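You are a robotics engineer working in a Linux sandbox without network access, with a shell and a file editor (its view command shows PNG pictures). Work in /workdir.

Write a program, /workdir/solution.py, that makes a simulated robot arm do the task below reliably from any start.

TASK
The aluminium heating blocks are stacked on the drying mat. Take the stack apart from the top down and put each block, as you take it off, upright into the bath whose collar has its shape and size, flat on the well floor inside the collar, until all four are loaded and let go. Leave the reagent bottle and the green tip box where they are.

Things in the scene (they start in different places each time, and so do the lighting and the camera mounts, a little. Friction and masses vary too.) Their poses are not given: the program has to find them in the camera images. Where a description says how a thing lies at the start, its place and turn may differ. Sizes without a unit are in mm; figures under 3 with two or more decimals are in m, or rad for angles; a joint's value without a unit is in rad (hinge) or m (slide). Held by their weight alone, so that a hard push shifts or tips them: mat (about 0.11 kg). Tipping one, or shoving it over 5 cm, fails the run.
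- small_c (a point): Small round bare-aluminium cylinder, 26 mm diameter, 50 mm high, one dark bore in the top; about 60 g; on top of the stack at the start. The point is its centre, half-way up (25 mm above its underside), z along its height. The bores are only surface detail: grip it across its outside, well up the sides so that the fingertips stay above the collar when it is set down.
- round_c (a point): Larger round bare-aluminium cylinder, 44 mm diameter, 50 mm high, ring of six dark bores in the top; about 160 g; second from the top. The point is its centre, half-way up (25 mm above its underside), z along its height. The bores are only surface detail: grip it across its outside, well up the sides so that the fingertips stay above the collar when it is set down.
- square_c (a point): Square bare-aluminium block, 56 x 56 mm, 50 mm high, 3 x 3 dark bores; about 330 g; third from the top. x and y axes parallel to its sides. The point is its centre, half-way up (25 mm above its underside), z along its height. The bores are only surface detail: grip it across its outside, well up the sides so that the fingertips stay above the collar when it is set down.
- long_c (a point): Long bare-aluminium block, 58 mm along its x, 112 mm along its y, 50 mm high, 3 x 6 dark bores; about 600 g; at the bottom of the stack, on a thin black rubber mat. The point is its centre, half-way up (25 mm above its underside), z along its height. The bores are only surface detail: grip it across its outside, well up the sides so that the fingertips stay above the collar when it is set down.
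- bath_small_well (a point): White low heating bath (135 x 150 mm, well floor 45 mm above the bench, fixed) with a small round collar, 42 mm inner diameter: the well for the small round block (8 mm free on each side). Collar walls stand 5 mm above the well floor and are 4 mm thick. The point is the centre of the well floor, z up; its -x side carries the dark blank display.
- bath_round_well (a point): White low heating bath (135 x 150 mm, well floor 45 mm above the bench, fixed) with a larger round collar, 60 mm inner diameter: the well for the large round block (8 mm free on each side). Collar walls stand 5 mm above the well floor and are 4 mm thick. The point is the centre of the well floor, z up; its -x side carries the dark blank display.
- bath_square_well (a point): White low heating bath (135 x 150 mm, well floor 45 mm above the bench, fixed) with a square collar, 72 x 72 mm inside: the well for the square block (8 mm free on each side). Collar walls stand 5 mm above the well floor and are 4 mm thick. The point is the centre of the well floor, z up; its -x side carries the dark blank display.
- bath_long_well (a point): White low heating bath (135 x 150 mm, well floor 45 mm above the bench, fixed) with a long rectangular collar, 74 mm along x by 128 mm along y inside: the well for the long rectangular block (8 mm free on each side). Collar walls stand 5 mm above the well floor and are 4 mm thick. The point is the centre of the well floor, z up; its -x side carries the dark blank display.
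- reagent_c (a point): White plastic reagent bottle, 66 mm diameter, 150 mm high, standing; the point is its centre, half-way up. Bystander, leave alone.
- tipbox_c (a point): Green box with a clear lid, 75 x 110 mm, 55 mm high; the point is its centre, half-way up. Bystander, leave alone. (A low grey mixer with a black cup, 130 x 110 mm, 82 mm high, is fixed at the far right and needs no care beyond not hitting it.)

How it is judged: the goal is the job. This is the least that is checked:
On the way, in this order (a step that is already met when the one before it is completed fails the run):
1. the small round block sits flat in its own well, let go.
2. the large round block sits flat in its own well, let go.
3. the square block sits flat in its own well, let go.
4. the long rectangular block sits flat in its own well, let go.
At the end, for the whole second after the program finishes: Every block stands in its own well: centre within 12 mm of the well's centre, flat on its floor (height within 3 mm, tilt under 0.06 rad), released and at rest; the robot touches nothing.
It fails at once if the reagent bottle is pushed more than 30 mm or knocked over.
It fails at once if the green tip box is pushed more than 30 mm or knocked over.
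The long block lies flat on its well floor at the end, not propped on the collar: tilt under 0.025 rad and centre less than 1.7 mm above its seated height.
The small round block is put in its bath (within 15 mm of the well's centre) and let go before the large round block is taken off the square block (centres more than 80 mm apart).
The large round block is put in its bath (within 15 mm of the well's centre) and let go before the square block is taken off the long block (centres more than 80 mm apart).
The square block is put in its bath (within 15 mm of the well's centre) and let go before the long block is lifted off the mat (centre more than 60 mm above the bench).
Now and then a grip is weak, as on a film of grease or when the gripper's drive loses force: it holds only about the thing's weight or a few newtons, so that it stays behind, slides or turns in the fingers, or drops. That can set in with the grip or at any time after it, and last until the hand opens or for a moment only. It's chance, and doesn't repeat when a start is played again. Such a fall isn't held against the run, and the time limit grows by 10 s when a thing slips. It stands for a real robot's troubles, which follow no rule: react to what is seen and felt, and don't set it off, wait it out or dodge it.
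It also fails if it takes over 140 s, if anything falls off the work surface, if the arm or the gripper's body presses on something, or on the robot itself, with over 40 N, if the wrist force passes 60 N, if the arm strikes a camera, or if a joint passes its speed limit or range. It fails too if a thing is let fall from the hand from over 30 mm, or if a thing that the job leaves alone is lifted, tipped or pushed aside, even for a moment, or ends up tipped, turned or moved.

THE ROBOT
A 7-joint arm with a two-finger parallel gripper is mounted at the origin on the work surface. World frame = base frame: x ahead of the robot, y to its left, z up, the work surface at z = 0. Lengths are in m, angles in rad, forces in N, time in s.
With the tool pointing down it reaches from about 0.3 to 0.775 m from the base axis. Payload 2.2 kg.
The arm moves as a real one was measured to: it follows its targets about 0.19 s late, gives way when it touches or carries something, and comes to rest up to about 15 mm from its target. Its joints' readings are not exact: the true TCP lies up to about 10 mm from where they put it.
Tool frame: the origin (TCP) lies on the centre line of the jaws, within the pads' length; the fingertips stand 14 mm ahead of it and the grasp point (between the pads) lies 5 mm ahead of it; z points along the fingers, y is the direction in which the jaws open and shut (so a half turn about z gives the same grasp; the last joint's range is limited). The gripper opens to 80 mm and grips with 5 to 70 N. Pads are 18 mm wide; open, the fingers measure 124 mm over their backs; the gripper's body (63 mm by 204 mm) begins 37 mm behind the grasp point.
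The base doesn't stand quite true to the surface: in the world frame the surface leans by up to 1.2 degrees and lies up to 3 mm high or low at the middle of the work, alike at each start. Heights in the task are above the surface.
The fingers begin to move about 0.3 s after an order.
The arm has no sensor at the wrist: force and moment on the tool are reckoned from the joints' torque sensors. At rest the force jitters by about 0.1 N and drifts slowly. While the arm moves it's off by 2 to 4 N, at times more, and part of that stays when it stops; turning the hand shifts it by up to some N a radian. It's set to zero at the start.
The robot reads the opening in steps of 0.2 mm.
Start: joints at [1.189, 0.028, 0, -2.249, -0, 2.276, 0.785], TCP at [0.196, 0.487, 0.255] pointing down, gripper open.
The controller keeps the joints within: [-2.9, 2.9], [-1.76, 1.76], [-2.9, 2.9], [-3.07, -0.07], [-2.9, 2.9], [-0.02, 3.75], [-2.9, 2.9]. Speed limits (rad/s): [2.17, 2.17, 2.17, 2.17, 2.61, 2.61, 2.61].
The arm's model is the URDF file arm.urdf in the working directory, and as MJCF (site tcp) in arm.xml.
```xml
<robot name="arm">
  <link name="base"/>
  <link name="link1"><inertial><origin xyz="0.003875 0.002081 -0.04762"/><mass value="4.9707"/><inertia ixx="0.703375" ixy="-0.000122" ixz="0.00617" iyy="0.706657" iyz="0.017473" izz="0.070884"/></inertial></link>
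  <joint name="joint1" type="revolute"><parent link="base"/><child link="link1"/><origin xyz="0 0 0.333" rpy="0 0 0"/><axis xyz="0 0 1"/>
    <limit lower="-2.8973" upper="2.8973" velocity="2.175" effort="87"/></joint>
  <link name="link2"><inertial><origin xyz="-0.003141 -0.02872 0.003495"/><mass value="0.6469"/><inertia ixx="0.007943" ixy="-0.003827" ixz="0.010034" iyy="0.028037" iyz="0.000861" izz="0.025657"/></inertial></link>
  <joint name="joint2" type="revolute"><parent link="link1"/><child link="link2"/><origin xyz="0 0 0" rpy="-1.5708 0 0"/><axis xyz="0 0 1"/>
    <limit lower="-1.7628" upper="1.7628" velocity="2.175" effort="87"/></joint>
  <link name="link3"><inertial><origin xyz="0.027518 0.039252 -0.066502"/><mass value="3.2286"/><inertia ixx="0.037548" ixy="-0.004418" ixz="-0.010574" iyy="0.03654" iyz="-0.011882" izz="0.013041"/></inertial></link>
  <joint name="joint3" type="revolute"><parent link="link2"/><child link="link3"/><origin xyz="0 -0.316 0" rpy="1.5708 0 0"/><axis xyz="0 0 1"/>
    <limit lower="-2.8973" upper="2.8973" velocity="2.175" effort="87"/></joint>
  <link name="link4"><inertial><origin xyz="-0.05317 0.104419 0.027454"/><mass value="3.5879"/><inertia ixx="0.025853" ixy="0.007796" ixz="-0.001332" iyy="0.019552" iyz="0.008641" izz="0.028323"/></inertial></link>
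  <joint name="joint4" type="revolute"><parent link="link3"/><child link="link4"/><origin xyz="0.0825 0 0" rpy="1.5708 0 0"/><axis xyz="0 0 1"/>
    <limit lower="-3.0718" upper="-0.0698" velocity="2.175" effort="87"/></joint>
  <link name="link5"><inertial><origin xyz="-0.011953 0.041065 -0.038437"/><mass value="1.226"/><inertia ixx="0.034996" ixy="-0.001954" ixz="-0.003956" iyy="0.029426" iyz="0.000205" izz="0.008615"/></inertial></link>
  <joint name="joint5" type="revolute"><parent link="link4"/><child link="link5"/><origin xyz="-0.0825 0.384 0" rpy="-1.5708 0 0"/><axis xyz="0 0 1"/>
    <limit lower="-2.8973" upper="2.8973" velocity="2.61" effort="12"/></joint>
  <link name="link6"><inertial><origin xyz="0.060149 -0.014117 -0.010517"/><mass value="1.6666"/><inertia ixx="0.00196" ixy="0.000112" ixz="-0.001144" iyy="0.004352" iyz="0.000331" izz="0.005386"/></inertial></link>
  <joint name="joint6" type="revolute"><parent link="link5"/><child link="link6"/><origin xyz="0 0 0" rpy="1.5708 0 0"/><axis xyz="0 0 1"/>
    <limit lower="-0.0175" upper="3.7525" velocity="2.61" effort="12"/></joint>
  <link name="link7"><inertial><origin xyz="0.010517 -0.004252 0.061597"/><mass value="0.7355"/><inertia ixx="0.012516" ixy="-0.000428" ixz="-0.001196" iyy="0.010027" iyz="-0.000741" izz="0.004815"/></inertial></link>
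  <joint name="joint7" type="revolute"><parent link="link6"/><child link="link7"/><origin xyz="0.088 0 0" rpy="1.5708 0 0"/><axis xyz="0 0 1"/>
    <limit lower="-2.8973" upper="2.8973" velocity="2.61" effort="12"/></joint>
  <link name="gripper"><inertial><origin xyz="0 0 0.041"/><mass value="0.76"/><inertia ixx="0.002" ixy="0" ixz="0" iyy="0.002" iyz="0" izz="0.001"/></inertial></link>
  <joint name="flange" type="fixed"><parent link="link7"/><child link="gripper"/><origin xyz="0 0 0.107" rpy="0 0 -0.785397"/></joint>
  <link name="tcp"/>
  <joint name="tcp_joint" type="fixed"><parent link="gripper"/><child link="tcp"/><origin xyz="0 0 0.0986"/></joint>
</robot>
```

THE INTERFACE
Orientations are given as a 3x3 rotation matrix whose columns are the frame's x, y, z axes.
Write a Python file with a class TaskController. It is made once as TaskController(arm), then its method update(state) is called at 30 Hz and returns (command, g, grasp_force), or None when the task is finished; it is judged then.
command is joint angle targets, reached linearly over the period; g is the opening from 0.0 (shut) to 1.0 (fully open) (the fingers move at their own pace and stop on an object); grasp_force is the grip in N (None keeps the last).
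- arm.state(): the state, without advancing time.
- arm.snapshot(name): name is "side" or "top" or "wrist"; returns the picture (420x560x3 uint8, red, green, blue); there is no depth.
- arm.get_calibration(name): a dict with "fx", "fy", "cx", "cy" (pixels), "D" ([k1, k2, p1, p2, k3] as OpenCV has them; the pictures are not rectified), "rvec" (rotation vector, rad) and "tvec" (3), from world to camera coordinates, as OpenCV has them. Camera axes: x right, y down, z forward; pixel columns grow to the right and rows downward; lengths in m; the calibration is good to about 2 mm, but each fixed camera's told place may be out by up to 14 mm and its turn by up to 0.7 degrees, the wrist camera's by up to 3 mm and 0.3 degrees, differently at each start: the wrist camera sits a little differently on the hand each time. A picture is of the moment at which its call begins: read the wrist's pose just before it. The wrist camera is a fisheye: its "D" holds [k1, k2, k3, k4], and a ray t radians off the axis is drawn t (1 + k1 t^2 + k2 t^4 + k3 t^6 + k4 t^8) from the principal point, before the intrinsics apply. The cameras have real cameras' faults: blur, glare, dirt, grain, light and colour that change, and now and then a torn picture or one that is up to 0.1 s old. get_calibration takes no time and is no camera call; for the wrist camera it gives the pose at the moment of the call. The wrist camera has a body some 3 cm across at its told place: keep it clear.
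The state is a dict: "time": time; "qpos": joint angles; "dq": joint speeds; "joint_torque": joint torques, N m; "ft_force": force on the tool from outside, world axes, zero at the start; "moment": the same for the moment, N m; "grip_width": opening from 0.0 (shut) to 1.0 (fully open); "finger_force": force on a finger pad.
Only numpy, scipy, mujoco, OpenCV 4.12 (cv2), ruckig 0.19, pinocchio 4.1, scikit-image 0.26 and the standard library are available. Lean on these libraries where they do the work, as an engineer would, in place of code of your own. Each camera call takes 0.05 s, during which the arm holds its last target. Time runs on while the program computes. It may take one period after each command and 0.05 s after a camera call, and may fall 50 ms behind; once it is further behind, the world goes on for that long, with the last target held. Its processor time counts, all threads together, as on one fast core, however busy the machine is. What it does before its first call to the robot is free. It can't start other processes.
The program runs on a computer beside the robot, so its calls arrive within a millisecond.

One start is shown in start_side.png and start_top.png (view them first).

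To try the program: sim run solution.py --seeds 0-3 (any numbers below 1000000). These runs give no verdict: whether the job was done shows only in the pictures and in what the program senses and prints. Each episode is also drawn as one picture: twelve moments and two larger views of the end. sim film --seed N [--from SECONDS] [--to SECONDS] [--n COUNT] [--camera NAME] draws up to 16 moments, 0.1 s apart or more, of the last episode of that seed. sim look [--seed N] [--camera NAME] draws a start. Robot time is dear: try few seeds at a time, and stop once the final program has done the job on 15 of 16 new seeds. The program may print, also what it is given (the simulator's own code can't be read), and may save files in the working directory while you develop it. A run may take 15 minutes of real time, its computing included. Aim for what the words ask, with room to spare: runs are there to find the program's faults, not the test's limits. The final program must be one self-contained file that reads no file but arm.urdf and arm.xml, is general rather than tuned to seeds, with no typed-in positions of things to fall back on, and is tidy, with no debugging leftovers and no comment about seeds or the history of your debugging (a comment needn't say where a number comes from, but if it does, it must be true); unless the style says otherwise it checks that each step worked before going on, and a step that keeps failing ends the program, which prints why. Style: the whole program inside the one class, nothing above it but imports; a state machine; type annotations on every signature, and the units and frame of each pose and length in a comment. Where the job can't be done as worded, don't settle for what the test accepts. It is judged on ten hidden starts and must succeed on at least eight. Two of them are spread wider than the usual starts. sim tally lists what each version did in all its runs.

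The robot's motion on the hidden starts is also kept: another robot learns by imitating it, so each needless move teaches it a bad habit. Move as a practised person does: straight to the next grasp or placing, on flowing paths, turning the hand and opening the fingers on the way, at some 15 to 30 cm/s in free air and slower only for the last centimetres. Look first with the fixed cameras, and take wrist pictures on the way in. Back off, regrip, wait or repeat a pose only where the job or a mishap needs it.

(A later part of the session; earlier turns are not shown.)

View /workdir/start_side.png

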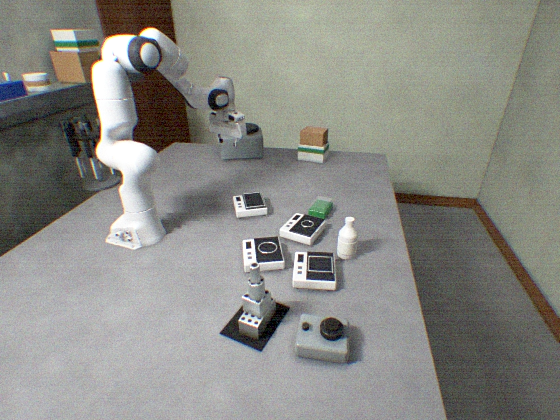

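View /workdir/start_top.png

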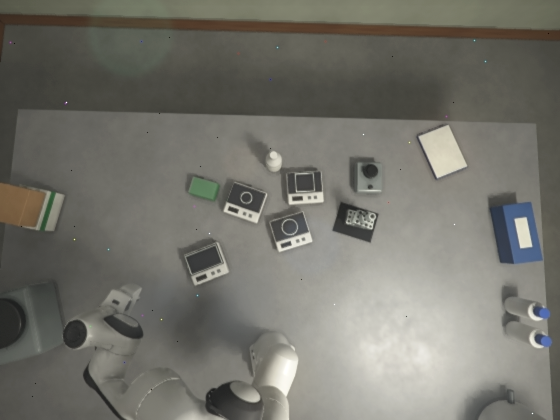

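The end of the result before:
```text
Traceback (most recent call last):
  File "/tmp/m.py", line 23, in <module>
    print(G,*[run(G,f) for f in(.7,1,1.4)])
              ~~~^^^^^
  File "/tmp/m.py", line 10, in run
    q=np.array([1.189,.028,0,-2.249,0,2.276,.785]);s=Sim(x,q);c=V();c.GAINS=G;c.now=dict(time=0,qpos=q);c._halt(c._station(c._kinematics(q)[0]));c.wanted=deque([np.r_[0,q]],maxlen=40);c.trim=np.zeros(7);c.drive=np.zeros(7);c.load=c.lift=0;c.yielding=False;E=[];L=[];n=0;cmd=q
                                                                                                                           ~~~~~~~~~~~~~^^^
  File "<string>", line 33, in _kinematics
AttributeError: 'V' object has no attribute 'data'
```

```bash
cd /workdir; sed -i "s/c=V();c.GAINS/c=V();c.model=mujoco.MjModel.from_xml_path('arm.xml');c.data=mujoco.MjData(c.model);c.GAINS/" /tmp/m.py; OMP_NUM_THREADS=1 python /tmp/m.py
```

```text
(0, 1, 1, 0, 0.05) [3.45 3.42 8.97 2.71 0.39 9.48 1.86 0.98 8.01] [ 4.5   4.52 14.27  3.82  1.38 14.21  3.07  2.08 12.2 ] [ 5.88  5.94 21.1   5.17  3.03 21.16  4.6   3.63 18.98]
(2, 1, 1, 0, 0.05) [ 6.86  5.18 20.62  3.34  3.22  9.43  2.49  1.46  5.32] [ 6.82  6.25 24.69  3.71  2.94 12.35  3.01  2.01  8.39] [ 7.53  8.44 31.37  3.98  2.65 15.71  3.47  2.26 12.55]
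(4, 1, 1, 0, 0.05) [ 8.    3.97 19.81  4.38  3.99  6.48  2.61  1.33  6.57] [ 7.4   4.4  22.87  4.51  4.37  8.3   3.56  1.25  7.57] [ 7.47  5.54 27.49  4.91  4.59 11.53  4.5   3.23  7.41]
(0, 0.02, 0.004, 1, 0.07) [1.37 1.47 3.5  1.09 1.37 4.23 0.48 0.24 2.07] [1.64 1.55 3.99 1.17 1.26 5.6  0.73 0.71 4.39] [2.88 2.78 7.43 2.18 0.46 8.41 1.58 0.44 7.03]
(1, 0.02, 0.004, 0.9, 0.07) [5.82 4.09 7.17 3.   1.77 5.73 1.88 0.47 2.63] [5.29 4.16 9.86 3.4  1.8  7.22 1.91 0.79 4.28] [ 4.94  4.75 12.67  3.89  1.32 10.48  2.14  1.06  7.76]
(2, 0.02, 0.004, 0.9, 0.07) [7.29 4.77 8.97 1.58 1.55 4.41 0.94 1.03 1.65] [ 6.77  4.79 12.76  2.19  1.79  5.69  1.25  0.44  2.27] [ 6.24  5.41 16.74  3.17  2.05  9.    1.65  1.18  5.7 ]
(2, 0.02, 0.008, 0.9, 0.07) [7.13 4.74 9.9  2.04 1.79 4.41 1.24 1.02 2.8 ] [ 6.78  4.73 13.48  2.36  1.94  5.81  1.48  0.6   3.6 ] [ 6.29  5.33 17.22  3.27  1.95  9.19  1.96  1.09  6.13]
(1, 0.01, 0.008, 0.9, 0.07) [5.75 4.01 8.37 3.49 2.56 4.33 2.03 0.45 2.44] [ 5.44  4.03 10.98  3.43  2.56  7.76  1.88  0.99  5.37] [ 5.32  4.74 13.41  3.9   2.19 11.39  2.01  1.64  8.6 ]
(1, 0.01, 0.004, 0.9, 0.04) [5.55 4.05 7.51 3.35 1.93 4.81 1.83 0.34 2.34] [5.22 4.09 9.97 3.49 2.1  7.25 1.91 0.86 4.48] [ 4.99  4.81 12.77  3.87  1.72 10.84  2.01  1.42  8.01]
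(2, 0.01, 1, 0.9, 0.07) [ 7.32  4.67 10.12  2.77  2.48  5.02  2.29  0.86  3.82] [ 7.1   4.6  14.67  2.49  2.49  7.79  2.47  1.    6.57] [ 6.97  5.12 18.21  3.23  2.28 12.5   2.6   1.38  9.36]
```

```bash
cd /workdir; python - <<'E'
s=open('dev/p_motion.py').read()
s=s.replace("""        self.trim = np.clip(self.trim + self.GAINS[0] * elapsed * error, -0.05, 0.05)
""","""        calm = np.exp(-np.sum((before - self.now["qpos"] - error) ** 2) / 0.03 ** 2)  # integrate only when slow
        self.trim = np.clip(self.trim + elapsed * (self.GAINS[0] * calm * error - (1 - calm) * self.trim), -0.04, 0.04)
""")
open('dev/p_motion.py','w').write(s)
s=open('/tmp/m.py').read()
s=s[:s.index('for G in')]+'''for G in [(0,.02,.004,1,.07),(1.5,.02,.004,1,.07),(3,.02,.004,1,.07),(2,.04,.004,1.1,.07),(2,.04,.006,1.1,.07),(2,.06,.004,1.2,.05)]:
    print(G,*[run(G,f) for f in(.7,1,1.4)])
run((2,.04,.004,1.1,.07),1,True)'''
open('/tmp/m.py','w').write(s)
E
OMP_NUM_THREADS=1 python /tmp/m.py
```

View /workdir/pics/p.png

```text
(0, 0.02, 0.004, 1, 0.07) [1.37 1.47 3.5  1.09 1.37 4.23 0.48 0.24 2.07] [1.64 1.55 3.99 1.17 1.26 5.6  0.73 0.71 4.39] [2.88 2.78 7.43 2.18 0.46 8.41 1.58 0.44 7.03]
(1.5, 0.02, 0.004, 1, 0.07) [1.44 1.49 3.51 1.04 1.12 3.75 0.68 1.15 1.45] [1.63 1.63 3.82 0.88 1.07 4.93 0.43 0.25 2.4 ] [2.74 2.73 7.01 1.67 0.51 6.88 0.55 0.73 4.09]
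(3, 0.02, 0.004, 1, 0.07) [1.56 1.54 3.39 1.08 0.92 3.36 0.99 1.69 1.9 ] [1.72 1.56 3.8  0.71 0.97 4.51 0.69 0.72 1.51] [2.69 2.63 6.93 1.36 0.6  5.79 0.52 0.91 3.  ]
(2, 0.04, 0.004, 1.1, 0.07) [2.65 1.73 3.91 1.15 0.63 4.11 0.8  1.06 2.56] [2.23 1.53 3.42 1.08 0.8  5.5  0.62 0.43 1.85] [2.72 2.66 6.88 1.38 0.67 6.36 0.33 0.68 3.25]
(2, 0.04, 0.006, 1.1, 0.07) [2.1  1.7  4.   1.23 0.74 4.75 0.74 1.27 1.75] [1.82 1.49 4.24 1.11 0.81 5.71 0.66 0.42 2.43] [2.55 2.48 6.96 1.63 0.56 6.98 0.43 0.88 3.71]
(2, 0.06, 0.004, 1.2, 0.05) [2.54 1.85 4.69 0.7  1.02 2.98 0.54 0.62 2.34] [2.45 1.43 3.26 0.77 0.52 3.8  0.49 0.6  1.26] [2.74 2.58 6.8  1.32 0.67 6.32 0.45 0.62 3.34]
```

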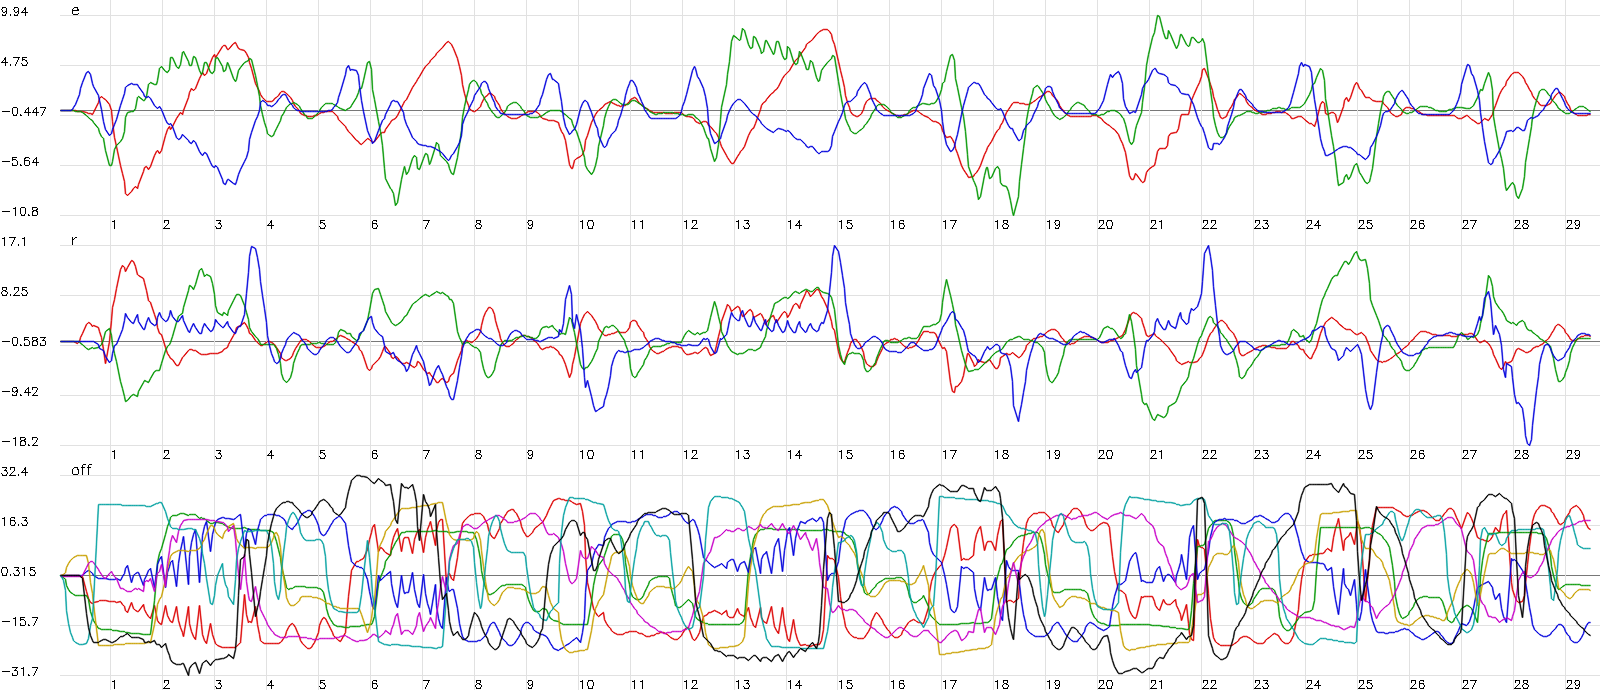

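```bash
cd /workdir; python - <<'E'
s=open('dev/p_motion.py').read()
for a,b in [('self.GAINS[0]','1.5'),('self.GAINS[1]','0.025'),('self.GAINS[2]','0.005'),('self.GAINS[3] * ',''),('self.GAINS[4]','0.07')]: s=s.replace(a,b)
open('dev/p_motion.py','w').write(s)
E
cat > dev/p_imports.py <<'E'
from collections import deque
from itertools import product
from types import SimpleNamespace
from typing import Any, Callable

import cv2
import mujoco
import numpy as np
from numpy.typing import ArrayLike
from scipy.optimize import linear_sum_assignment
from scipy.spatial import ConvexHull
from scipy.spatial.transform import Rotation


E
cat > dev/p_head.py <<'E'
class TaskController:
    """Takes a stack of four heating blocks apart and seats each block in its own bath.

    Units: m, rad, s, N. A pose is a 4 x 4 matrix, in the world (= base) frame unless a comment says otherwise.
    Frames:
      hand   the tool's axes, with the origin at the grasp point
      block  origin at the centre of the bored face, z out of that face
      bath   origin at the centre of the well floor, z up, display towards -x
      mat, mixer, tip box, bottle   origin at the centre of the top (of the mixer's cup), z up
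    A station is a world pose of the hand with level jaws: x, y, z (m), heading of the hand's x axis (rad)
    and tilt about the jaws' axis (rad, 0 pointing down).
    """

    # The things; lengths in m, each in the thing's own frame.
    BLOCKS = ("small", "round", "square", "long")  # from the top of the stack down
    CYLINDERS = ("small", "round")
    HALF = {"small": (0.013, 0.013), "round": (0.022, 0.022), "square": (0.028, 0.028), "long": (0.029, 0.056)}
    HEIGHT = 0.050
    WEIGHT = {"small": 0.6, "round": 1.6, "square": 3.2, "long": 5.9}  # N
    GRIP_FORCE = {"small": 40.0, "round": 50.0, "square": 65.0, "long": 70.0}  # N
    SYMMETRY = {"round": np.pi / 3, "square": np.pi / 2, "long": np.pi, "mat": np.pi}  # rad, turns that look alike
    WELL_PLAY = 0.008  # between a centred block and its collar
    WELL_FLOOR = 0.045  # above the bench
    MAT_TOP = 0.003  # above the bench

    # Vision.
    BENCH_CENTRE = (0.55, 0.0)  # m, world x and y: the searched area takes in the arm's reach ahead
    BENCH_HALF = (0.42, 0.72)  # m, world x and y
    FISHEYE_RADIUS = 270  # pixels, usable part of the wrist picture
    LEVEL = (0.005, 0.005, 1e-4, 1e-3, 1e-3, 0.1)  # spread (see _fit) of a thing of known height

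    # The arm.
    PERIOD = 1 / 30  # s
    GRASP_POINT = 0.005  # m along the tool's z from the TCP
    FULL_OPENING = 0.080  # m
    JOINT_SPEED = 1.7  # rad/s
    FRICTION = np.array([0.97, 0.8, 0.72, 0.47, 0.5, 0.6, 0.35])  # N m
    JOINT_STIFFNESS = np.array([40.0, 30, 50, 25, 35, 25, 10])  # N m/rad
    HAND_STIFFNESS = np.array([400.0, 400, 400, 15, 15, 15])  # N/m and N m/rad, world axes

    # Paths.
    TRAVEL, RISE, SINK, TOUCH = 0.28, 0.15, 0.09, 0.03  # m/s
    TURN_SPEED = np.array([1.0, 0.6])  # rad/s, heading and tilt
    SMOOTHING = 0.5  # s over which corners are rounded
    HOVER = 0.035  # m of air under the fingertips or the load where the way down begins
    MARGIN = 0.025  # m kept from things that are passed
    UP = np.array([0.0, 0, 1, 0, 0])  # a station's vertical
    ATTEMPTS = 5  # per block

    def __init__(self, arm: Any) -> None:
        cv2.setNumThreads(1)
        self.arm = arm
        self.model = mujoco.MjModel.from_xml_path("arm.xml")
        self.data = mujoco.MjData(self.model)
        self.models = self._edge_models()
        self.shapes = self._shapes()

        self.layout: dict[str, np.ndarray] = {}  # world poses according to the top camera
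        self.poses: dict[str, np.ndarray] = {}  # best world poses, as the arm's own readings place them
        self.sightings: dict[str, list[SimpleNamespace]] = {}  # from the wrist camera
        self.doubt: dict[str, float] = {}  # m, level error to be expected in a sighted pose
        self.todo = list(self.BLOCKS)
        self.block = self.todo[0]
        self.unchecked: str | None = None  # a block that was let go and is yet to be seen seated
        self.failures = dict.fromkeys(self.BLOCKS, 0)
        self.held: np.ndarray | None = None  # pose of the gripped block in the hand frame
        self.grip = np.eye(4)  # the planned pose of the block in the hand frame
        self.pictured_at = 0.0  # s

        self._sense(arm.state())
        self.goal = self._station(self.hand)  # station of the next grasp or placing
        self._halt(self.goal)
        self.moved_at = 0.0  # s
        self.wanted = deque([np.r_[self.now["time"], self.now["qpos"]]], maxlen=40)  # s, joint angles in rad
        self.trim = np.zeros(7)  # rad
        self.drive = np.zeros(7)  # share of each joint's friction that is made up for
        self.load = self.lift = 0.0  # N: weight in the hand, and how much of it is made up for so far
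        self.yielding = False  # whether the hand gives way upwards to a contact
        self.forces: deque = deque(maxlen=14)  # N, world z, the latest readings
        self.free_force = 0.0  # N, world z, the reading just before a contact
        self.jaws = self.FULL_OPENING  # m, ordered opening
        self._enter(self._survey)

    def update(self, state: dict) -> tuple[np.ndarray, float, float] | None:
        """Run the current state once; return joint targets (rad), opening (0 to 1) and grip (N)."""
        self._sense(state)
        self.forces.append(state["ft_force"][2])
        self.state()
        if self.state is None:
            return None
        self._sense(self.arm.state())
        return self._servo(), self.jaws / self.FULL_OPENING, self.GRIP_FORCE[self.block]

    def _sense(self, state: dict) -> None:
        self.now = state
        self.hand, self.jacobian = self._kinematics(state["qpos"])  # world pose
        self.opening = state["grip_width"] * self.FULL_OPENING  # m

E
cat > dev/p_states.py <<'E'
    # ------------------------------------------------------------------ states

    def _enter(self, state: Callable[[], None] | None) -> None:
        self.state = state
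        self.entered_at = self.now["time"]

    def _stop(self, reason: str) -> None:
        print(f"Stopped: {reason}.")
        self._enter(None)

    def _waited(self) -> float:
        """Time (s) spent in this state since the route ran out."""
        return 0.0 if self.route else self.now["time"] - max(self.moved_at, self.entered_at)

    def _survey(self) -> None:
        """Find everything with the top camera."""
        pictures = [self.arm.snapshot("top") for _ in range(3)]
        view = self._view(np.sort(pictures, axis=0)[1], self.arm.get_calibration("top"), None)
        self.layout = {}
        self._find_baths(view)
        self._find_mat(view)
        self._find_bystanders(view)
        missing = {"mat", "bottle", *("bath_" + block for block in self.BLOCKS)} - set(self.layout)
        self._sense(self.arm.state())
        if not missing:
            self._update_poses()
            self._start_approach()
        elif self._waited() > 8:
            self._stop(f"the top camera does not show {', '.join(sorted(missing))}")

    def _start_approach(self) -> None:
        self.grip, self.goal = self._choose_grip()
        self._plan_route(self.HOVER + 0.009 + self.poses[self.block][2, 3] - self.goal[2], 0.0)
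        self._enter(self._approach)

    def _approach(self) -> None:
        """Travel to above the block, sighting it on the way."""
        if self.now["time"] - self.entered_at > 0.8:
            self.jaws = min(self.FULL_OPENING, self._width() + 0.03)
        view = self._glance()
        if view:
            if self.unchecked:
                self._check_seated(view)
            if self.block == self.BLOCKS[0]:
                self._sight(view, "mat")
            self._sight(view, self.block)
            self._sight_baths(view)
            self._retarget(self._stations(self.poses[self.block], self.grip, self.goal[3])[0])
        if not self.route and self.doubt.get(self.block, 1) < 0.0035:
            self.route = [(self.goal, self.SINK)]
            self.free_force = float(np.median(self.forces))
            self._enter(self._descend)
        elif self._waited() > 3:
            self._retry("it is not to be seen where it was expected")

    def _descend(self) -> None:
        """Bring the open fingers down round the block."""
        height = self.hand[2, 3] - self.goal[2]
        view = self._glance() if height > 0.015 else None
        if view and self._sight(view, self.block):
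            self._retarget(self._stations(self.poses[self.block], self.grip, self.goal[3])[0])
        if self._push() > 9:
            self._retry("the fingers met something on the way down")
        elif (height < 0.008 and self._off_goal() < 0.0025) or self._waited() > 1.5:
            self.jaws = 0.0
            self._enter(self._close)

    def _close(self) -> None:
        """Wait until the fingers press on something as wide as the block."""
        if abs(self.opening - self._width()) < 0.003 and self.now["finger_force"] > 0.5 * self.GRIP_FORCE[self.block]:
            self.held = np.linalg.inv(self.hand) @ self.poses[self.block]
            self.load = self.WEIGHT[self.block]
            self.goal = self._choose_station(self._seat(), self.held, self.lead[3])[1]
            self._plan_route(self.HOVER, 0.04)
            self._enter(self._carry)
        elif self.opening < self._width() - 0.006 or self._waited() > 2:
            self._retry("the fingers did not get hold of it")

    def _carry(self) -> None:
        """Take the block to above its well, watching both."""
        if not self._watch_load(self._glance()):
            return
        if not self.route and self.doubt.get("bath_" + self.block, 1) < 0.003:
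            self.route = [(self.goal + 0.008 * self.UP, self.SINK), (self.goal - 0.02 * self.UP, self.TOUCH)]
            self._enter(self._lower)
        elif self._waited() > 4:
            self._stop(f"the wrist camera cannot make out the well of the {self.block} block")

    def _lower(self) -> None:
        """Let the block down until the well floor is felt to carry it."""
        height = self.hand[2, 3] - self.goal[2]
        if not self._watch_load(self._glance() if height > 0.014 else None):
            return
        self.yielding = height < 0.007
        if height > 0.012:
            self.free_force = float(np.median(self.forces))
        if self._push() > (2.5 if self.yielding else 9) or self._waited() > 0.6:
            self._halt(np.r_[self.goal[:2], self.hand[2, 3] - 0.001, self.goal[3:]])
            self.load = 0.0
            self.jaws = min(self.FULL_OPENING, self._width() + 0.024)
            self.poses[self.block] = self.hand @ self.held
            self._enter(self._release)

    def _release(self) -> None:
        """Open the fingers, then set off for the next block."""
        if self.opening > self._width() + 0.008:
            self.held, self.yielding, self.unchecked = None, False, self.todo.pop(0)
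            self._forget(self.block)
            if self.todo:
                self.block = self.todo[0]
                self._start_approach()
            else:
                self.route = [(self.lead + 0.08 * self.UP, self.RISE)]
                self._enter(self._withdraw)
        elif self._waited() > 3:
            self._stop("the fingers do not open")

    def _withdraw(self) -> None:
        """Rise clear of the last block and see that it is seated."""
        view = self._glance() if self.unchecked else None
        if view:
            self._check_seated(view)
        if self._waited() > (2 if self.unchecked else self.SMOOTHING):
            print("All four blocks are in their baths.")
            self._enter(None)

    def _retry(self, reason: str) -> None:
        print(f"{self.now['time']:.1f} s, {self.block} block: {reason}.")
        self._halt(self._station(self.hand))
        self._enter(self._dead)

    def _dead(self) -> None:
        self._glance()
        if self._waited() > 1.2:
            for c in ("top", "side"):
                self._view(self.arm.snapshot(c), self.arm.get_calibration(c), None)
            self._enter(None)

    def _watch_load(self, view: SimpleNamespace | None) -> bool:
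        if self.opening < self._width() - 0.005:
            self._retry("it slipped out of the fingers")
            return False
        if view:
            self._sight_load(view)
            self._sight(view, "bath_" + self.block)
            self._retarget(self._stations(self._seat(), self.held, self.goal[3])[0])
        return True

    def _check_seated(self, view: SimpleNamespace) -> None:
        block = self.unchecked
        self._sight(view, block)
        if self.doubt.get(block, 1) < 0.0035:
            offset = np.linalg.inv(self.poses["bath_" + block]) @ self.poses[block]
            self.note("seated", block, offset[:3, 3] * 1e3, offset[:2, 2], self._wrap(self._yaw(offset), np.pi / 2))  #DBG
            self.unchecked = None

    def _push(self) -> float:
        """Upward force (N) on the hand beyond what it felt in free air."""
        return min(self.forces[-1], self.forces[-2]) - self.free_force

    def _off_goal(self) -> float:
        """Level distance (m) of the hand from the goal."""
        return float(np.linalg.norm(self.hand[:2, 3] - self.goal[:2]))

    def _width(self) -> float:
        """Width (m) of the block between the jaws."""
        return 2 * self.HALF[self.block][0]

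    def _seat(self) -> np.ndarray:
        """World pose of the block when it sits in the middle of its well."""
        return self.poses["bath_" + self.block] @ self._pose((0, 0, self.HEIGHT))

E
cat > dev/p_track.py <<'E'
    # ------------------------------------------------------------------ tracking with the wrist camera

    def _glance(self) -> SimpleNamespace | None:
        """A wrist picture if one is due; they come more often near the goal."""
        if self.now["time"] - self.pictured_at < (0.17 if self._off_goal() < 0.14 else 0.3):
            return None
        self.pictured_at = self.now["time"]
        calibration = self.arm.get_calibration("wrist")
        return self._view(self.arm.snapshot("wrist"), calibration, self.hand)

    def _in_range(self, view: SimpleNamespace, name: str) -> bool:
        """Whether the thing is near enough, and seen steeply enough, to be measured."""
        ray = view.eye - self.poses[name][:3, 3]
        distance = np.linalg.norm(ray)
        if distance > (0.28 if name in self.BLOCKS else 0.48) or ray[2] < 0.55 * distance:
            return False
        return self._visible(view, self._apply(self.poses[name], self.models[name][:, :3])).mean() > 0.25

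    def _sight(self, view: SimpleNamespace, name: str) -> bool:
        """Measure a resting thing's pose in a wrist picture; say whether that worked."""
        if not self._in_range(view, name):
            return False
        guess, model, is_block = self.poses[name], self.models[name], name in self.BLOCKS
        velocity = self.jacobian[:3] @ self.now["dq"]  # m/s, world
        known = name in self.doubt or name == self.unchecked
        turns = np.arange(-0.52, 0.53, 0.13) if is_block and name in self.SYMMETRY and not known else np.zeros(1)
        reach = (0.014 if known else 0.035) + 0.05 * np.linalg.norm(velocity)
        (_, pose), = self._search(view, model, guess[:3, 3], reach, self._yaw(guess) + turns,
                                  0.001 if is_block else 0.0015)
        fit = self._fit(view, model, pose, (0.01, 0.01, 0.006, 0.012, 0.012, 0.1))
        if fit: self.note("sight", name, fit.pose[:3, 3] * 1e3, self._yaw(fit.pose), "share", fit.share, fit.count / len(model), "sw", fit.swell, "v", np.linalg.norm(velocity), draw=(name, fit.pose))  #DBG
        share, in_sight = (0.8, 0.85) if is_block else (0.6, 0.3)
        if not fit or fit.share < share or fit.count < in_sight * len(model):
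            return False
        fit.covariance += np.outer(velocity, velocity) * 0.025 ** 2  # the picture may be a little old
        fit.seen_from = view.hand[:3, 3]
        self.sightings.setdefault(name, []).append(fit)
        self._fuse(name)
        self._update_poses()
        return True

    def _sight_baths(self, view: SimpleNamespace) -> None:
        """Measure, in passing, the least well known of the empty baths in range."""
        baths = [name for name in ("bath_" + block for block in self.todo) if self._in_range(view, name)]
        if baths:
            self._sight(view, max(baths, key=lambda name: self.doubt.get(name, 1)))

    def _fuse(self, name: str) -> None:
        """Merge a thing's sightings, trusting the close ones most and leaving out those that disagree."""
        seen = self.sightings[name][-8:]
        points = np.array([fit.pose[:3, 3] for fit in seen])
        drift = 0.0005 + 0.015 * np.linalg.norm(points - [fit.seen_from for fit in seen], axis=1)  # m
        covariances = np.array([fit.covariance for fit in seen]) + drift[:, None, None] ** 2 * np.eye(3)
        gaps = points[:, None] - points
        agree = np.einsum("ija,ijab,ijb->ij", gaps, np.linalg.inv(covariances[:, None] + covariances), gaps) < 6
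        chosen = agree[(agree @ (1 / drift)).argmax()]
        weights = np.linalg.inv(covariances[chosen])
        covariance = np.linalg.inv(weights.sum(0))
        yaws = np.array([self._yaw(fit.pose) for fit in seen])[chosen]
        period = self.SYMMETRY.get(name, 2 * np.pi)
        yaw = yaws[-1] + np.median(self._wrap(yaws[-3:] - yaws[-1], period))
        self.poses[name] = self._pose(covariance @ np.einsum("iab,ib->a", weights, points[chosen]), yaw)
        if chosen.sum() > 1:
            self.doubt[name] = max(np.sqrt(np.trace(covariance[:2, :2])), 0.7 * drift[chosen].min())
        else:
            self.doubt.pop(name, None)

    def _forget(self, name: str) -> None:
        """Drop the sightings of a thing that has moved."""
        self.sightings[name] = []
        self.doubt.pop(name, None)

    def _update_poses(self) -> None:
        """Place what the wrist camera has not measured yet in line with what it has."""
        anchors = [name for name in self.layout if name in self.doubt]
        for name, pose in self.layout.items():
            if name not in self.doubt:
                self.poses[name] = pose.copy()
                if anchors:
                    offsets = [(self.poses[anchor] - self.layout[anchor])[:3, 3] for anchor in anchors]
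                    errors = [self.doubt[anchor] + 0.03 * np.linalg.norm((pose - self.layout[anchor])[:2, 3])
                              for anchor in anchors]
                    self.poses[name][:3, 3] += np.average(offsets, axis=0, weights=np.power(errors, -3))
        above = self.poses["mat"][:3, 3] + (0, 0, self.HEIGHT * (len(self.BLOCKS) + 1))
        for block in self.BLOCKS:
            if block not in self.sightings:
                self.poses[block] = self._pose(above - (0, 0, self.HEIGHT), self._yaw(self.poses["mat"]))
            elif block not in self.todo or self.failures[block]:
                break
            above = self.poses[block][:3, 3]

    def _sight_load(self, view: SimpleNamespace) -> bool:
        """Measure how the block sits in the hand; say whether that worked."""
        guess, model = view.hand @ self.held, self.models[self.block]
        held, self.held = self.held, None
        (_, pose), = self._search(view, model, guess[:3, 3], 0.007, [self._yaw(guess)], 0.001)
        guess[:3, 3] = pose[:3, 3]
        fit = self._fit(view, model, guess, (0.004, 0.004, 0.003, 0.03, 0.03, 0.03))
        self.held = held
        if fit:
            h = np.linalg.inv(view.hand) @ fit.pose
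            self.note("load", h[:3, 3] * 1e3, h[:2, 2], self._yaw(h), "share", fit.share, fit.count / len(model), "was", held[:3, 3] * 1e3, draw=(self.block, fit.pose))  #DBG
        if fit and fit.share > 0.7:
            self.held = np.linalg.inv(view.hand) @ fit.pose
            return True
        return False

E
cat > dev/p_plan.py <<'E'
    # ------------------------------------------------------------------ planning

    def _shapes(self) -> dict[str, np.ndarray]:
        """Points (m, the thing's frame) on the tops and rims of everything that the hand must keep clear of."""
        def ring(z: float, radius: float, x: float = 0.0) -> np.ndarray:
            return self._circle((x, 0, z), radius, 0, 16)

        def frames(centre: ArrayLike, half: ArrayLike) -> list[np.ndarray]:
            return [self._rectangle(centre, np.multiply(half, scale), 0, 0.018) for scale in (1, 0.5)]

        shapes = {
            "bottle": [ring(0, 0.017), ring(-0.02, 0.017), ring(-0.032, 0.022), ring(-0.043, 0.029),
                       ring(-0.053, 0.033), ring(-0.08, 0.033), ring(-0.11, 0.033)],
            "mixer": [ring(0, 0.031), ring(-0.012, 0.011, -0.06), *frames((-0.02, 0, -0.024), (0.065, 0.055))],
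            "tipbox": frames((0, 0, 0), (0.0375, 0.055)),
            "mat": frames((0, 0, 0), (0.065, 0.0825))}
        for block in self.BLOCKS:
            shapes[block] = [self._outline(block, 0, z, 0) for z in (0, -self.HEIGHT)]
            shapes["bath_" + block] = [*frames((-0.0175, 0, 0), (0.0675, 0.075)), self._outline(block, 0.01, 0.005, 0)]
        return {name: np.vstack(parts)[:, :3] for name, parts in shapes.items()}

    def _obstacles(self, with_block: bool) -> np.ndarray:
        """World points (m) of all things, with or without the block in work."""
        return np.vstack([self._apply(pose, self.shapes[name]) for name, pose in self.poses.items()
                          if with_block or name != self.block])

    def _hand_boxes(self) -> np.ndarray:
        """Centre and half sizes (m, hand frame) of the open fingers, gripper body, camera and wrist."""
        backs = min(self.FULL_OPENING, self._width() + 0.03) / 2 + 0.022
        return np.array([[(0, 0, -0.014), (0.011, backs, 0.023)],
                         [(0, 0, -0.080), (0.0315, 0.102, 0.043)],
                         [(0.076, -0.010, -0.090), (0.017, 0.017, 0.023)],
                         [(0, 0, -0.190), (0.055, 0.055, 0.070)]])

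    def _clearance(self, station: np.ndarray, obstacles: np.ndarray) -> float:
        """Least distance (m) between the hand at a station and world points; negative if one is inside."""
        boxes = self._hand_boxes()
        beyond = np.abs(self._apply(np.linalg.inv(self._hand_pose(station)), obstacles) - boxes[:, :1]) - boxes[:, 1:]
        return float(np.min(np.linalg.norm(beyond.clip(0), axis=-1) + beyond.max(-1).clip(max=0), initial=1))

    def _stations(self, block: np.ndarray, grip: np.ndarray, heading: float) -> np.ndarray:
        """Stations that hold the block, gripped so, upright at its world pose; nearest to a heading (rad) first."""
        station = self._station(block @ np.linalg.inv(grip))
        if abs(station[4]) < 0.03:
            station[4] = 0.0
        if self.block in self.CYLINDERS:
            turns = np.arange(-12, 13) * np.pi / 12
        else:
            period = self.SYMMETRY[self.block]
            turns = self._wrap(station[3] - heading, period) + period * np.arange(-2, 3)
        headings = heading + turns[np.argsort(np.abs(turns))]
        x, y, z = self._hand_pose(np.r_[0, 0, 0, 0, station[4]])[:3, :3] @ grip[:3, 3]
        stations = np.tile(np.r_[block[:3, 3], 0, station[4]], (len(headings), 1))
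        cos, sin = np.cos(headings), np.sin(headings)
        stations[:, :4] += np.c_[y * sin - x * cos, -x * sin - y * cos, np.full_like(cos, -z), headings]
        return stations

    def _choose_station(self, block: np.ndarray, grip: np.ndarray, heading: float) -> tuple[float, np.ndarray]:
        """Of those stations, the one with room round the hand and the least turning, after its lack of room (m)."""
        obstacles = self._obstacles(False)
        obstacles = obstacles[(np.linalg.norm(obstacles[:, :2] - block[:2, 3], axis=1) < 0.18)
                              & (obstacles[:, 2] > block[2, 3] - 0.038)]
        best = (np.inf, np.inf, self.lead)
        for station in self._stations(block, grip, heading):
            last_joint = np.arctan2(station[1], station[0]) + np.pi / 4 - station[3]
            effort = 0.004 * abs(station[3] - heading) + max(0.0, abs(last_joint) - 2.6)
            if effort < best[0]:
                lack = max(0.0, 0.014 - self._clearance(station, obstacles))
                best = min(best, (effort + lack, lack, station), key=lambda option: option[0])
        return best[1:]

    def _choose_grip(self) -> tuple[np.ndarray, np.ndarray]:
        """The plainest grip (block in the hand frame) with room at both ends of the trip, and its grasp station."""
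        def awkwardness(option: tuple[float, float, float]) -> float:
            return 0.15 * (0.020 - option[0]) + 0.12 * abs(option[1]) + 0.006 * abs(option[2])

        depths, shifts, tilts = (0.020, 0.014), (0.0,), (0.0,)  # m below the top, m along the block, rad
        if self.block == "long":
            shifts, tilts = (0.0, 0.011, 0.022), (0.0, 0.25, 0.45)
        options = {(depth, side * shift, side * tilt) for depth, shift, tilt, side
                   in product(depths, shifts, tilts, (1, -1))
                   if 0.037 * np.cos(tilt) - 0.0315 * np.sin(tilt) > depth + 0.005}
        best = (np.inf, self.grip, self.lead)
        for depth, shift, tilt in sorted(options, key=awkwardness):
            cost = awkwardness((depth, shift, tilt))
            if cost < best[0]:
                grip = np.linalg.inv(self._hand_pose(np.array([0, shift, -depth, np.pi / 2, tilt])))
                lack, station = self._choose_station(self.poses[self.block], grip, self.lead[3])
                cost += lack + self._choose_station(self._seat(), grip, station[3])[0]
                cost += 0.004 * max(0.0, abs(station[3] - self.lead[3]) - np.pi / 2)
                if cost < best[0]: self.note("grip", self.block, depth, shift, tilt, lack * 1e3, cost * 1e3, station)  #DBG
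                best = min(best, (cost, grip, station), key=lambda option: option[0])
        return best[1:]

    def _plan_route(self, hover: float, rise: float) -> None:
        """Route that rises at least so far (m), then takes the lowest clear arch to a height (m) above the goal."""
        start, end = self.lead + rise * self.UP, self.goal + hover * self.UP
        signs = np.array(list(product((-1, 1), repeat=3)))
        parts = [centre + signs * half for centre, half in self._hand_boxes()]
        if self.held is not None:
            parts.append(self._apply(self.held, self.shapes[self.block]))
        obstacles = self._obstacles(self.held is None)
        along = np.linspace(0, 1, 25)
        stations = start + along[:, None] * (end - start)
        for station in stations:
            around = self._apply(np.linalg.inv(self._pose((*station[:2], 0), station[3])), obstacles).T
            tilted = self._hand_pose(np.r_[0, 0, 0, 0, station[4]])
            for part in parts:
                corners = self._apply(tilted, part)
                low, high = corners.min(0) - self.MARGIN, corners.max(0) + self.MARGIN
                under = (around[0] > low[0]) & (around[0] < high[0]) & (around[1] > low[1]) & (around[1] < high[1])
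                station[2] = max(station[2], around[2, under].max(initial=0) - low[2])
        corners = ConvexHull(np.vstack([np.c_[along, stations[:, 2]], (0, -1), (1, -1)])).vertices
        arch = stations[np.sort(corners[corners < len(along)])]
        braking = arch[-1] + (arch[-2] - arch[-1]) * 0.04 / max(0.04, np.linalg.norm((arch[-2] - arch[-1])[:3]))
        self.route = [(arch[0], self.RISE), *((station, self.TRAVEL) for station in (*arch[1:-1], braking)),
                      (arch[-1], self.RISE), (end, self.RISE)]

    def _retarget(self, goal: np.ndarray) -> None:
        """Move the goal station, and with it the stretch of route that leads there."""
        change = goal - self.goal
        far = np.linalg.norm(self.lead[:2] - self.goal[:2])
        shares = [1 - np.linalg.norm(station[:2] - self.goal[:2]) / max(far, 0.05) for station, _ in self.route]
        self.route = [(station + max(0.0, share) * change, speed)
                      for (station, speed), share in zip(self.route, shares)]
        if far < 0.005:
            self.lead = self.lead + (change * (1 - self.UP) if self.route else change)
        self.goal = goal

E
cat > dev/wrap.py <<'E'

import pickle as _pk, time as _tm, traceback as _tb
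_Base=TaskController
class _Arm:
    def __init__(s,a,o): s.a=a;s.o=o;s.state=a.state;s.get_calibration=a.get_calibration
    def snapshot(s,c):
        cal=s.a.get_calibration(c);im=s.a.snapshot(c);o=s.o
        o.ims.append(dict(cam=c,cal=cal,im=im,st=o.now,hand=o.hand,held=o.held,block=o.block,state=o.state.__name__,draw=[],poses={k:v.copy() for k,v in o.poses.items()}));return im
class TaskController(_Base):
    def __init__(s,arm):
        s.ims=[];s.log=[];s.notes=[];s.err=np.zeros(6);np.set_printoptions(precision=3,suppress=True,linewidth=200);super().__init__(_Arm(arm,s))
    def note(s,*a,draw=None):
        s.notes.append((s.now['time'],a))
        if draw: s.ims[-1]['draw'].append((draw[0],draw[1].copy()))
    def _enter(s,st):
        s.note('STATE',st and st.__name__,s.block,'off',(s.hand[:3,3]-s.goal[:3])*1e3,'goal',s.goal.copy());super()._enter(st)
    def inject(s,r): return r
    def update(s,st):
        t=_tm.process_time()
        try: r=super().update(st)
        except Exception: print(_tb.format_exc());r=None
        if r is not None:
            r=s.inject(r);s.log.append(dict(st=st,cmd=r,hand=s.hand,err=s.err,cpu=_tm.process_time()-t,state=s.state.__name__,goal=s.goal))
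        if r is None or st['time']>135:
            f='data/g_%d.pkl'%_tm.time_ns();_pk.dump(dict(log=s.log,ims=s.ims,notes=s.notes,layout=s.layout,poses=s.poses),open(f,'wb'));print('FILE',f)
            for t,a in s.notes:
                if a[0] in('seated','found','INJECT'):print('%.1f'%t,*[np.round(x,3) if isinstance(x,(float,np.ndarray)) else x for x in a])
            return None
        return r
E
cat > dev/build.sh <<'E'
cd /workdir/dev
cat p_imports.py p_head.py p_states.py $(ls p_recover.py 2>/dev/null) p_plan.py p_motion.py p_track.py p_survey.py p_vision.py | sed -e :a -e '/^\n*$/{$d;N;ba' -e '}' > full.py
grep -v '#DBG' full.py > ../solution.py
cat full.py wrap.py > dbg.py
E
cat > dev/off.py <<'E'
import sys,pickle,time,numpy as np,cv2
sys.path.insert(0,'/workdir/dev')
from full import TaskController as B
from plot import plot
np.set_printoptions(precision=3,suppress=True,linewidth=200)
class A:
    def __init__(s,st): s.st=st
    def state(s): return s.st
class C(B):
    def note(s,*a,draw=None): print(*a)
def load(n): return pickle.load(open(f'/workdir/data/{n}.pkl','rb'))
def tile(T,n):
    T=T+[T[0]*0]*(-len(T)%n);return np.vstack([np.hstack(T[i:i+n]) for i in range(0,len(T),n)])
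if __name__=='__main__':
    d=load(sys.argv[2]);t0,t1=map(float,sys.argv[3:5]) if len(sys.argv)>3 else (0,999)
    if 'n' in sys.argv[1]:
        for t,a in d['notes']:
            if t0<=t<=t1:print('%.2f'%t,*[np.round(x,3 if np.abs(x).max()<4 else 1) if isinstance(x,(float,np.ndarray)) else x for x in a])
    if 'p' in sys.argv[1]:
        L=[l for l in d['log'] if t0<=l['st']['time']<=t1];t=np.array([l['st']['time'] for l in L]);c=C(A(L[0]['st']));K=[c._kinematics(l['st']['qpos']) for l in L]
        plot(t,[('z,speed',[(k[0][2,3],np.linalg.norm(k[1][:3]@l['st']['dq'])) for k,l in zip(K,L)]),('err',[l['err'][:3]*1e3 for l in L]),('F',[l['st']['ft_force'] for l in L]),('open,ff',[(l['st']['grip_width']*80,l['st']['finger_force'],l['cmd'][1]*80) for l in L]),('cpu,dt',np.c_[[l['cpu'] for l in L],np.r_[np.diff(t),0]].clip(0,.2))],'pics/p.png')
    if 'i' in sys.argv[1]:
        I=[i for i in d['ims'] if t0<=i['st']['time']<=t1];I=[I[j] for j in np.unique(np.linspace(0,len(I)-1,12).round().astype(int))];c=C(A(I[0]['st']));T=[]
        for i in I:
            v=c._view(i['im'],i['cal'],i['hand'] if i['cam']=='wrist' else None);im=i['im'][...,::-1].copy()
            for n,p in i['draw']:
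                for u in c._project(v,c._apply(p,(c.models[n] if isinstance(n,str) else n)[:,:3])):cv2.circle(im,tuple(np.rint(u).astype(int)),0,(0,0,255),-1)
            cv2.putText(im,'%.2f %s'%(i['st']['time'],i['state']),(5,410),0,.6,(0,0,255),2);T.append(im)
        cv2.imwrite('pics/w.png',tile(T,3))
E
cat > dev/t_survey.py <<'E'
from off import *
T=[]
for s in range(int(sys.argv[1]),int(sys.argv[2])):
    d=load(f's{s}');c=C(A(d['state']));t=time.process_time();v=c._view(np.sort(d['top']['im'],0)[1],d['top']['cal'],None)
    c._find_baths(v);c._find_mat(v);c._find_bystanders(v);t=time.process_time()-t;L=np.sort(c.dbg,1);l=c.layout
    print(s,'%.2f'%t,len(l),L[:,-1].round(2),L[:,-2].round(2),*c.dbg2,*[l[n][:2,3].round(2) for n in('bottle','mixer','tipbox','mat')],end=' ')
    c._update_poses();N=[];c.note=lambda *a:N.append(a)
    for b in c.BLOCKS:
        c.block=b;t=time.process_time();g,st=c._choose_grip();t=time.process_time()-t;c.lead=c._choose_station(c._seat(),g,st[3])[-1];c.poses[b]=c._seat()
        print('%d>%d'%(st[3]*57.3,c.lead[3]*57.3),end=' ')
        if N[-1][6]>0:print('\n      ',b,np.array(N[-1][2:7]),'%.3f'%t,end=' ')
    print()
E
sh dev/build.sh; OMP_NUM_THREADS=1 python dev/t_survey.py 0 24
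```

```text
0 0.45 8 [0.94 0.89 0.85 0.87] [0.7  0.65 0.66 0.56] [0.9  0.68 0.68] 1 [ 0.84 -0.01] [ 0.74 -0.38] [0.68 0.33] [ 0.43 -0.08] 68>68 68>68 72>99 72>65 
1 0.47 8 [0.91 0.91 0.83 0.78] [0.67 0.65 0.63 0.68] [0.96 0.78 0.72] 1 [ 0.82 -0.03] [ 0.72 -0.36] [0.67 0.32] [ 0.69 -0.03] 68>68 68>68 76>84 
       square [0.014 0.    0.    1.503 2.403] 0.001 76>109 
       long [ 0.02  -0.022 -0.25   1.827  5.967] 0.016 
2 0.44 8 [0.93 0.92 0.9  0.86] [0.67 0.64 0.62 0.58] [0.79 0.77 0.69] 0 [0.84 0.  ] [ 0.75 -0.38] [0.72 0.34] [0.58 0.35] 68>68 68>23 -6>-21 83>70 
       long [0.02  0.    0.    0.    1.017] 0.001 
3 0.44 8 [0.92 0.91 0.84 0.81] [0.65 0.63 0.62 0.62] [0.82 0.79 0.78] 2 [0.83 0.01] [ 0.74 -0.4 ] [0.69 0.31] [ 0.47 -0.42] 68>68 68>68 62>74 62>-87 
       long [ 0.014 -0.    -0.45   0.     3.805] 0.011 
4 0.44 8 [0.89 0.92 0.87 0.82] [0.65 0.64 0.61 0.66] [0.91 0.69 0.64] 1 [0.76 0.02] [ 0.72 -0.38] [0.65 0.31] [ 0.43 -0.01] 68>68 68>68 111>74 111>69 
5 0.41 8 [0.92 0.89 0.87 0.84] [0.7  0.65 0.66 0.63] [0.89 0.72 0.7 ] 0 [ 0.8  -0.02] [ 0.73 -0.38] [0.75 0.18] [0.61 0.26] 68>53 53>53 81>67 81>79 
6 0.41 8 [0.93 0.92 0.9  0.88] [0.67 0.6  0.59 0.61] [0.87 0.66 0.65] 1 [0.82 0.02] [ 0.73 -0.39] [0.64 0.35] [0.37 0.26] 68>68 68>68 102>81 102>83 
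7 0.41 8 [0.93 0.92 0.86 0.85] [0.66 0.59 0.6  0.59] [0.9  0.76 0.74] 0 [ 0.77 -0.03] [ 0.73 -0.38] [0.61 0.46] [ 0.41 -0.4 ] 68>68 68>68 27>14 -62>77 
8 0.43 8 [0.94 0.94 0.9  0.9 ] [0.63 0.64 0.64 0.56] [0.92 0.76 0.69] 1 [0.8  0.02] [ 0.73 -0.39] [0.66 0.31] [ 0.38 -0.31] 68>98 98>98 90>83 90>102 
9 0.43 8 [0.92 0.9  0.91 0.66] [0.57 0.6  0.58 0.54] [0.85 0.64 0.56] 1 [ 0.78 -0.04] [ 0.74 -0.38] [0.71 0.31] [0.47 0.04] 68>68 68>68 108>108 108>102 
10 0.42 8 [0.93 0.89 0.89 0.84] [0.68 0.62 0.59 0.64] [0.9  0.72 0.7 ] 0 [0.74 0.01] [ 0.73 -0.38] [0.62 0.45] [ 0.51 -0.32] 68>68 68>68 110>104 110>75 
11 0.40 8 [0.89 0.92 0.87 0.83] [0.71 0.65 0.55 0.63] [0.92 0.65 0.62] 0 [ 0.75 -0.05] [ 0.72 -0.38] [0.72 0.47] [0.4  0.33] 68>68 68>68 74>73 74>68 
12 0.40 8 [0.92 0.92 0.9  0.9 ] [0.63 0.57 0.59 0.51] [0.83 0.7  0.68] 5 [ 0.85 -0.02] [ 0.73 -0.36] [0.67 0.31] [0.51 0.14] 68>68 68>68 67>70 67>75 
13 0.39 8 [0.94 0.93 0.93 0.84] [0.67 0.61 0.6  0.55] [0.81 0.73 0.71] 1 [0.8  0.03] [ 0.75 -0.38] [0.67 0.33] [0.5 0.4] 68>68 68>68 76>66 76>78 
14 0.43 8 [0.92 0.89 0.83 0.81] [0.7  0.65 0.66 0.64] [0.85 0.73 0.72] 0 [0.81 0.01] [ 0.73 -0.37] [0.62 0.36] [ 0.54 -0.39] 68>68 68>68 100>100 100>105 
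       long [0.014 0.    0.    0.    0.9  ] 0.001 
15 0.48 8 [0.93 0.92 0.87 0.8 ] [0.69 0.63 0.67 0.63] [0.89 0.76 0.72] 0 [0.76 0.02] [ 0.73 -0.38] [0.68 0.35] [ 0.54 -0.22] 68>53 53>53 32>-7 -57>69 
16 0.48 8 [0.92 0.93 0.9  0.84] [0.66 0.65 0.63 0.61] [0.88 0.74 0.68] 0 [0.73 0.  ] [ 0.72 -0.4 ] [0.7  0.29] [ 0.49 -0.45] 68>68 68>68 62>105 62>82 
17 0.49 8 [0.9  0.93 0.91 0.86] [0.64 0.63 0.61 0.56] [0.86 0.74 0.67] 3 [0.8 0. ] [ 0.72 -0.37] [0.62 0.34] [ 0.59 -0.18] 68>68 68>68 57>94 57>82 
18 0.51 8 [0.9  0.87 0.83 0.84] [0.62 0.66 0.61 0.64] [0.92 0.67 0.66] 0 [0.8  0.04] [ 0.74 -0.37] [0.68 0.37] [0.63 0.18] 68>68 68>68 101>92 101>67 
19 0.48 8 [0.92 0.93 0.9  0.88] [0.65 0.63 0.64 0.56] [0.88 0.71 0.7 ] 0 [0.82 0.04] [ 0.75 -0.36] [0.65 0.37] [ 0.39 -0.41] 68>38 
       small [0.02  0.    0.    0.    0.315] 0.002 38>38 12>1 -77>69 
20 0.49 8 [0.93 0.91 0.86 0.84] [0.71 0.64 0.67 0.67] [0.9  0.73 0.68] 0 [ 0.79 -0.01] [ 0.74 -0.4 ] [0.66 0.29] [ 0.48 -0.14] 68>68 68>68 79>111 79>90 
21 0.50 8 [0.9  0.91 0.89 0.78] [0.7  0.66 0.64 0.55] [0.9  0.76 0.75] 0 [0.81 0.01] [ 0.74 -0.38] [0.72 0.37] [0.54 0.02] 68>68 68>68 91>71 91>70 
22 0.47 8 [0.91 0.9  0.87 0.82] [0.68 0.63 0.59 0.62] [0.86 0.77 0.74] 0 [ 0.76 -0.  ] [ 0.73 -0.39] [0.67 0.34] [ 0.35 -0.24] 68>68 68>68 95>104 95>95 
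23 0.48 8 [0.94 0.93 0.85 0.83] [0.63 0.57 0.61 0.64] [0.88 0.75 0.73] 0 [ 0.8  -0.04] [ 0.73 -0.39] [0.67 0.32] [0.54 0.25] 68>68 68>68 94>76 94>70
```

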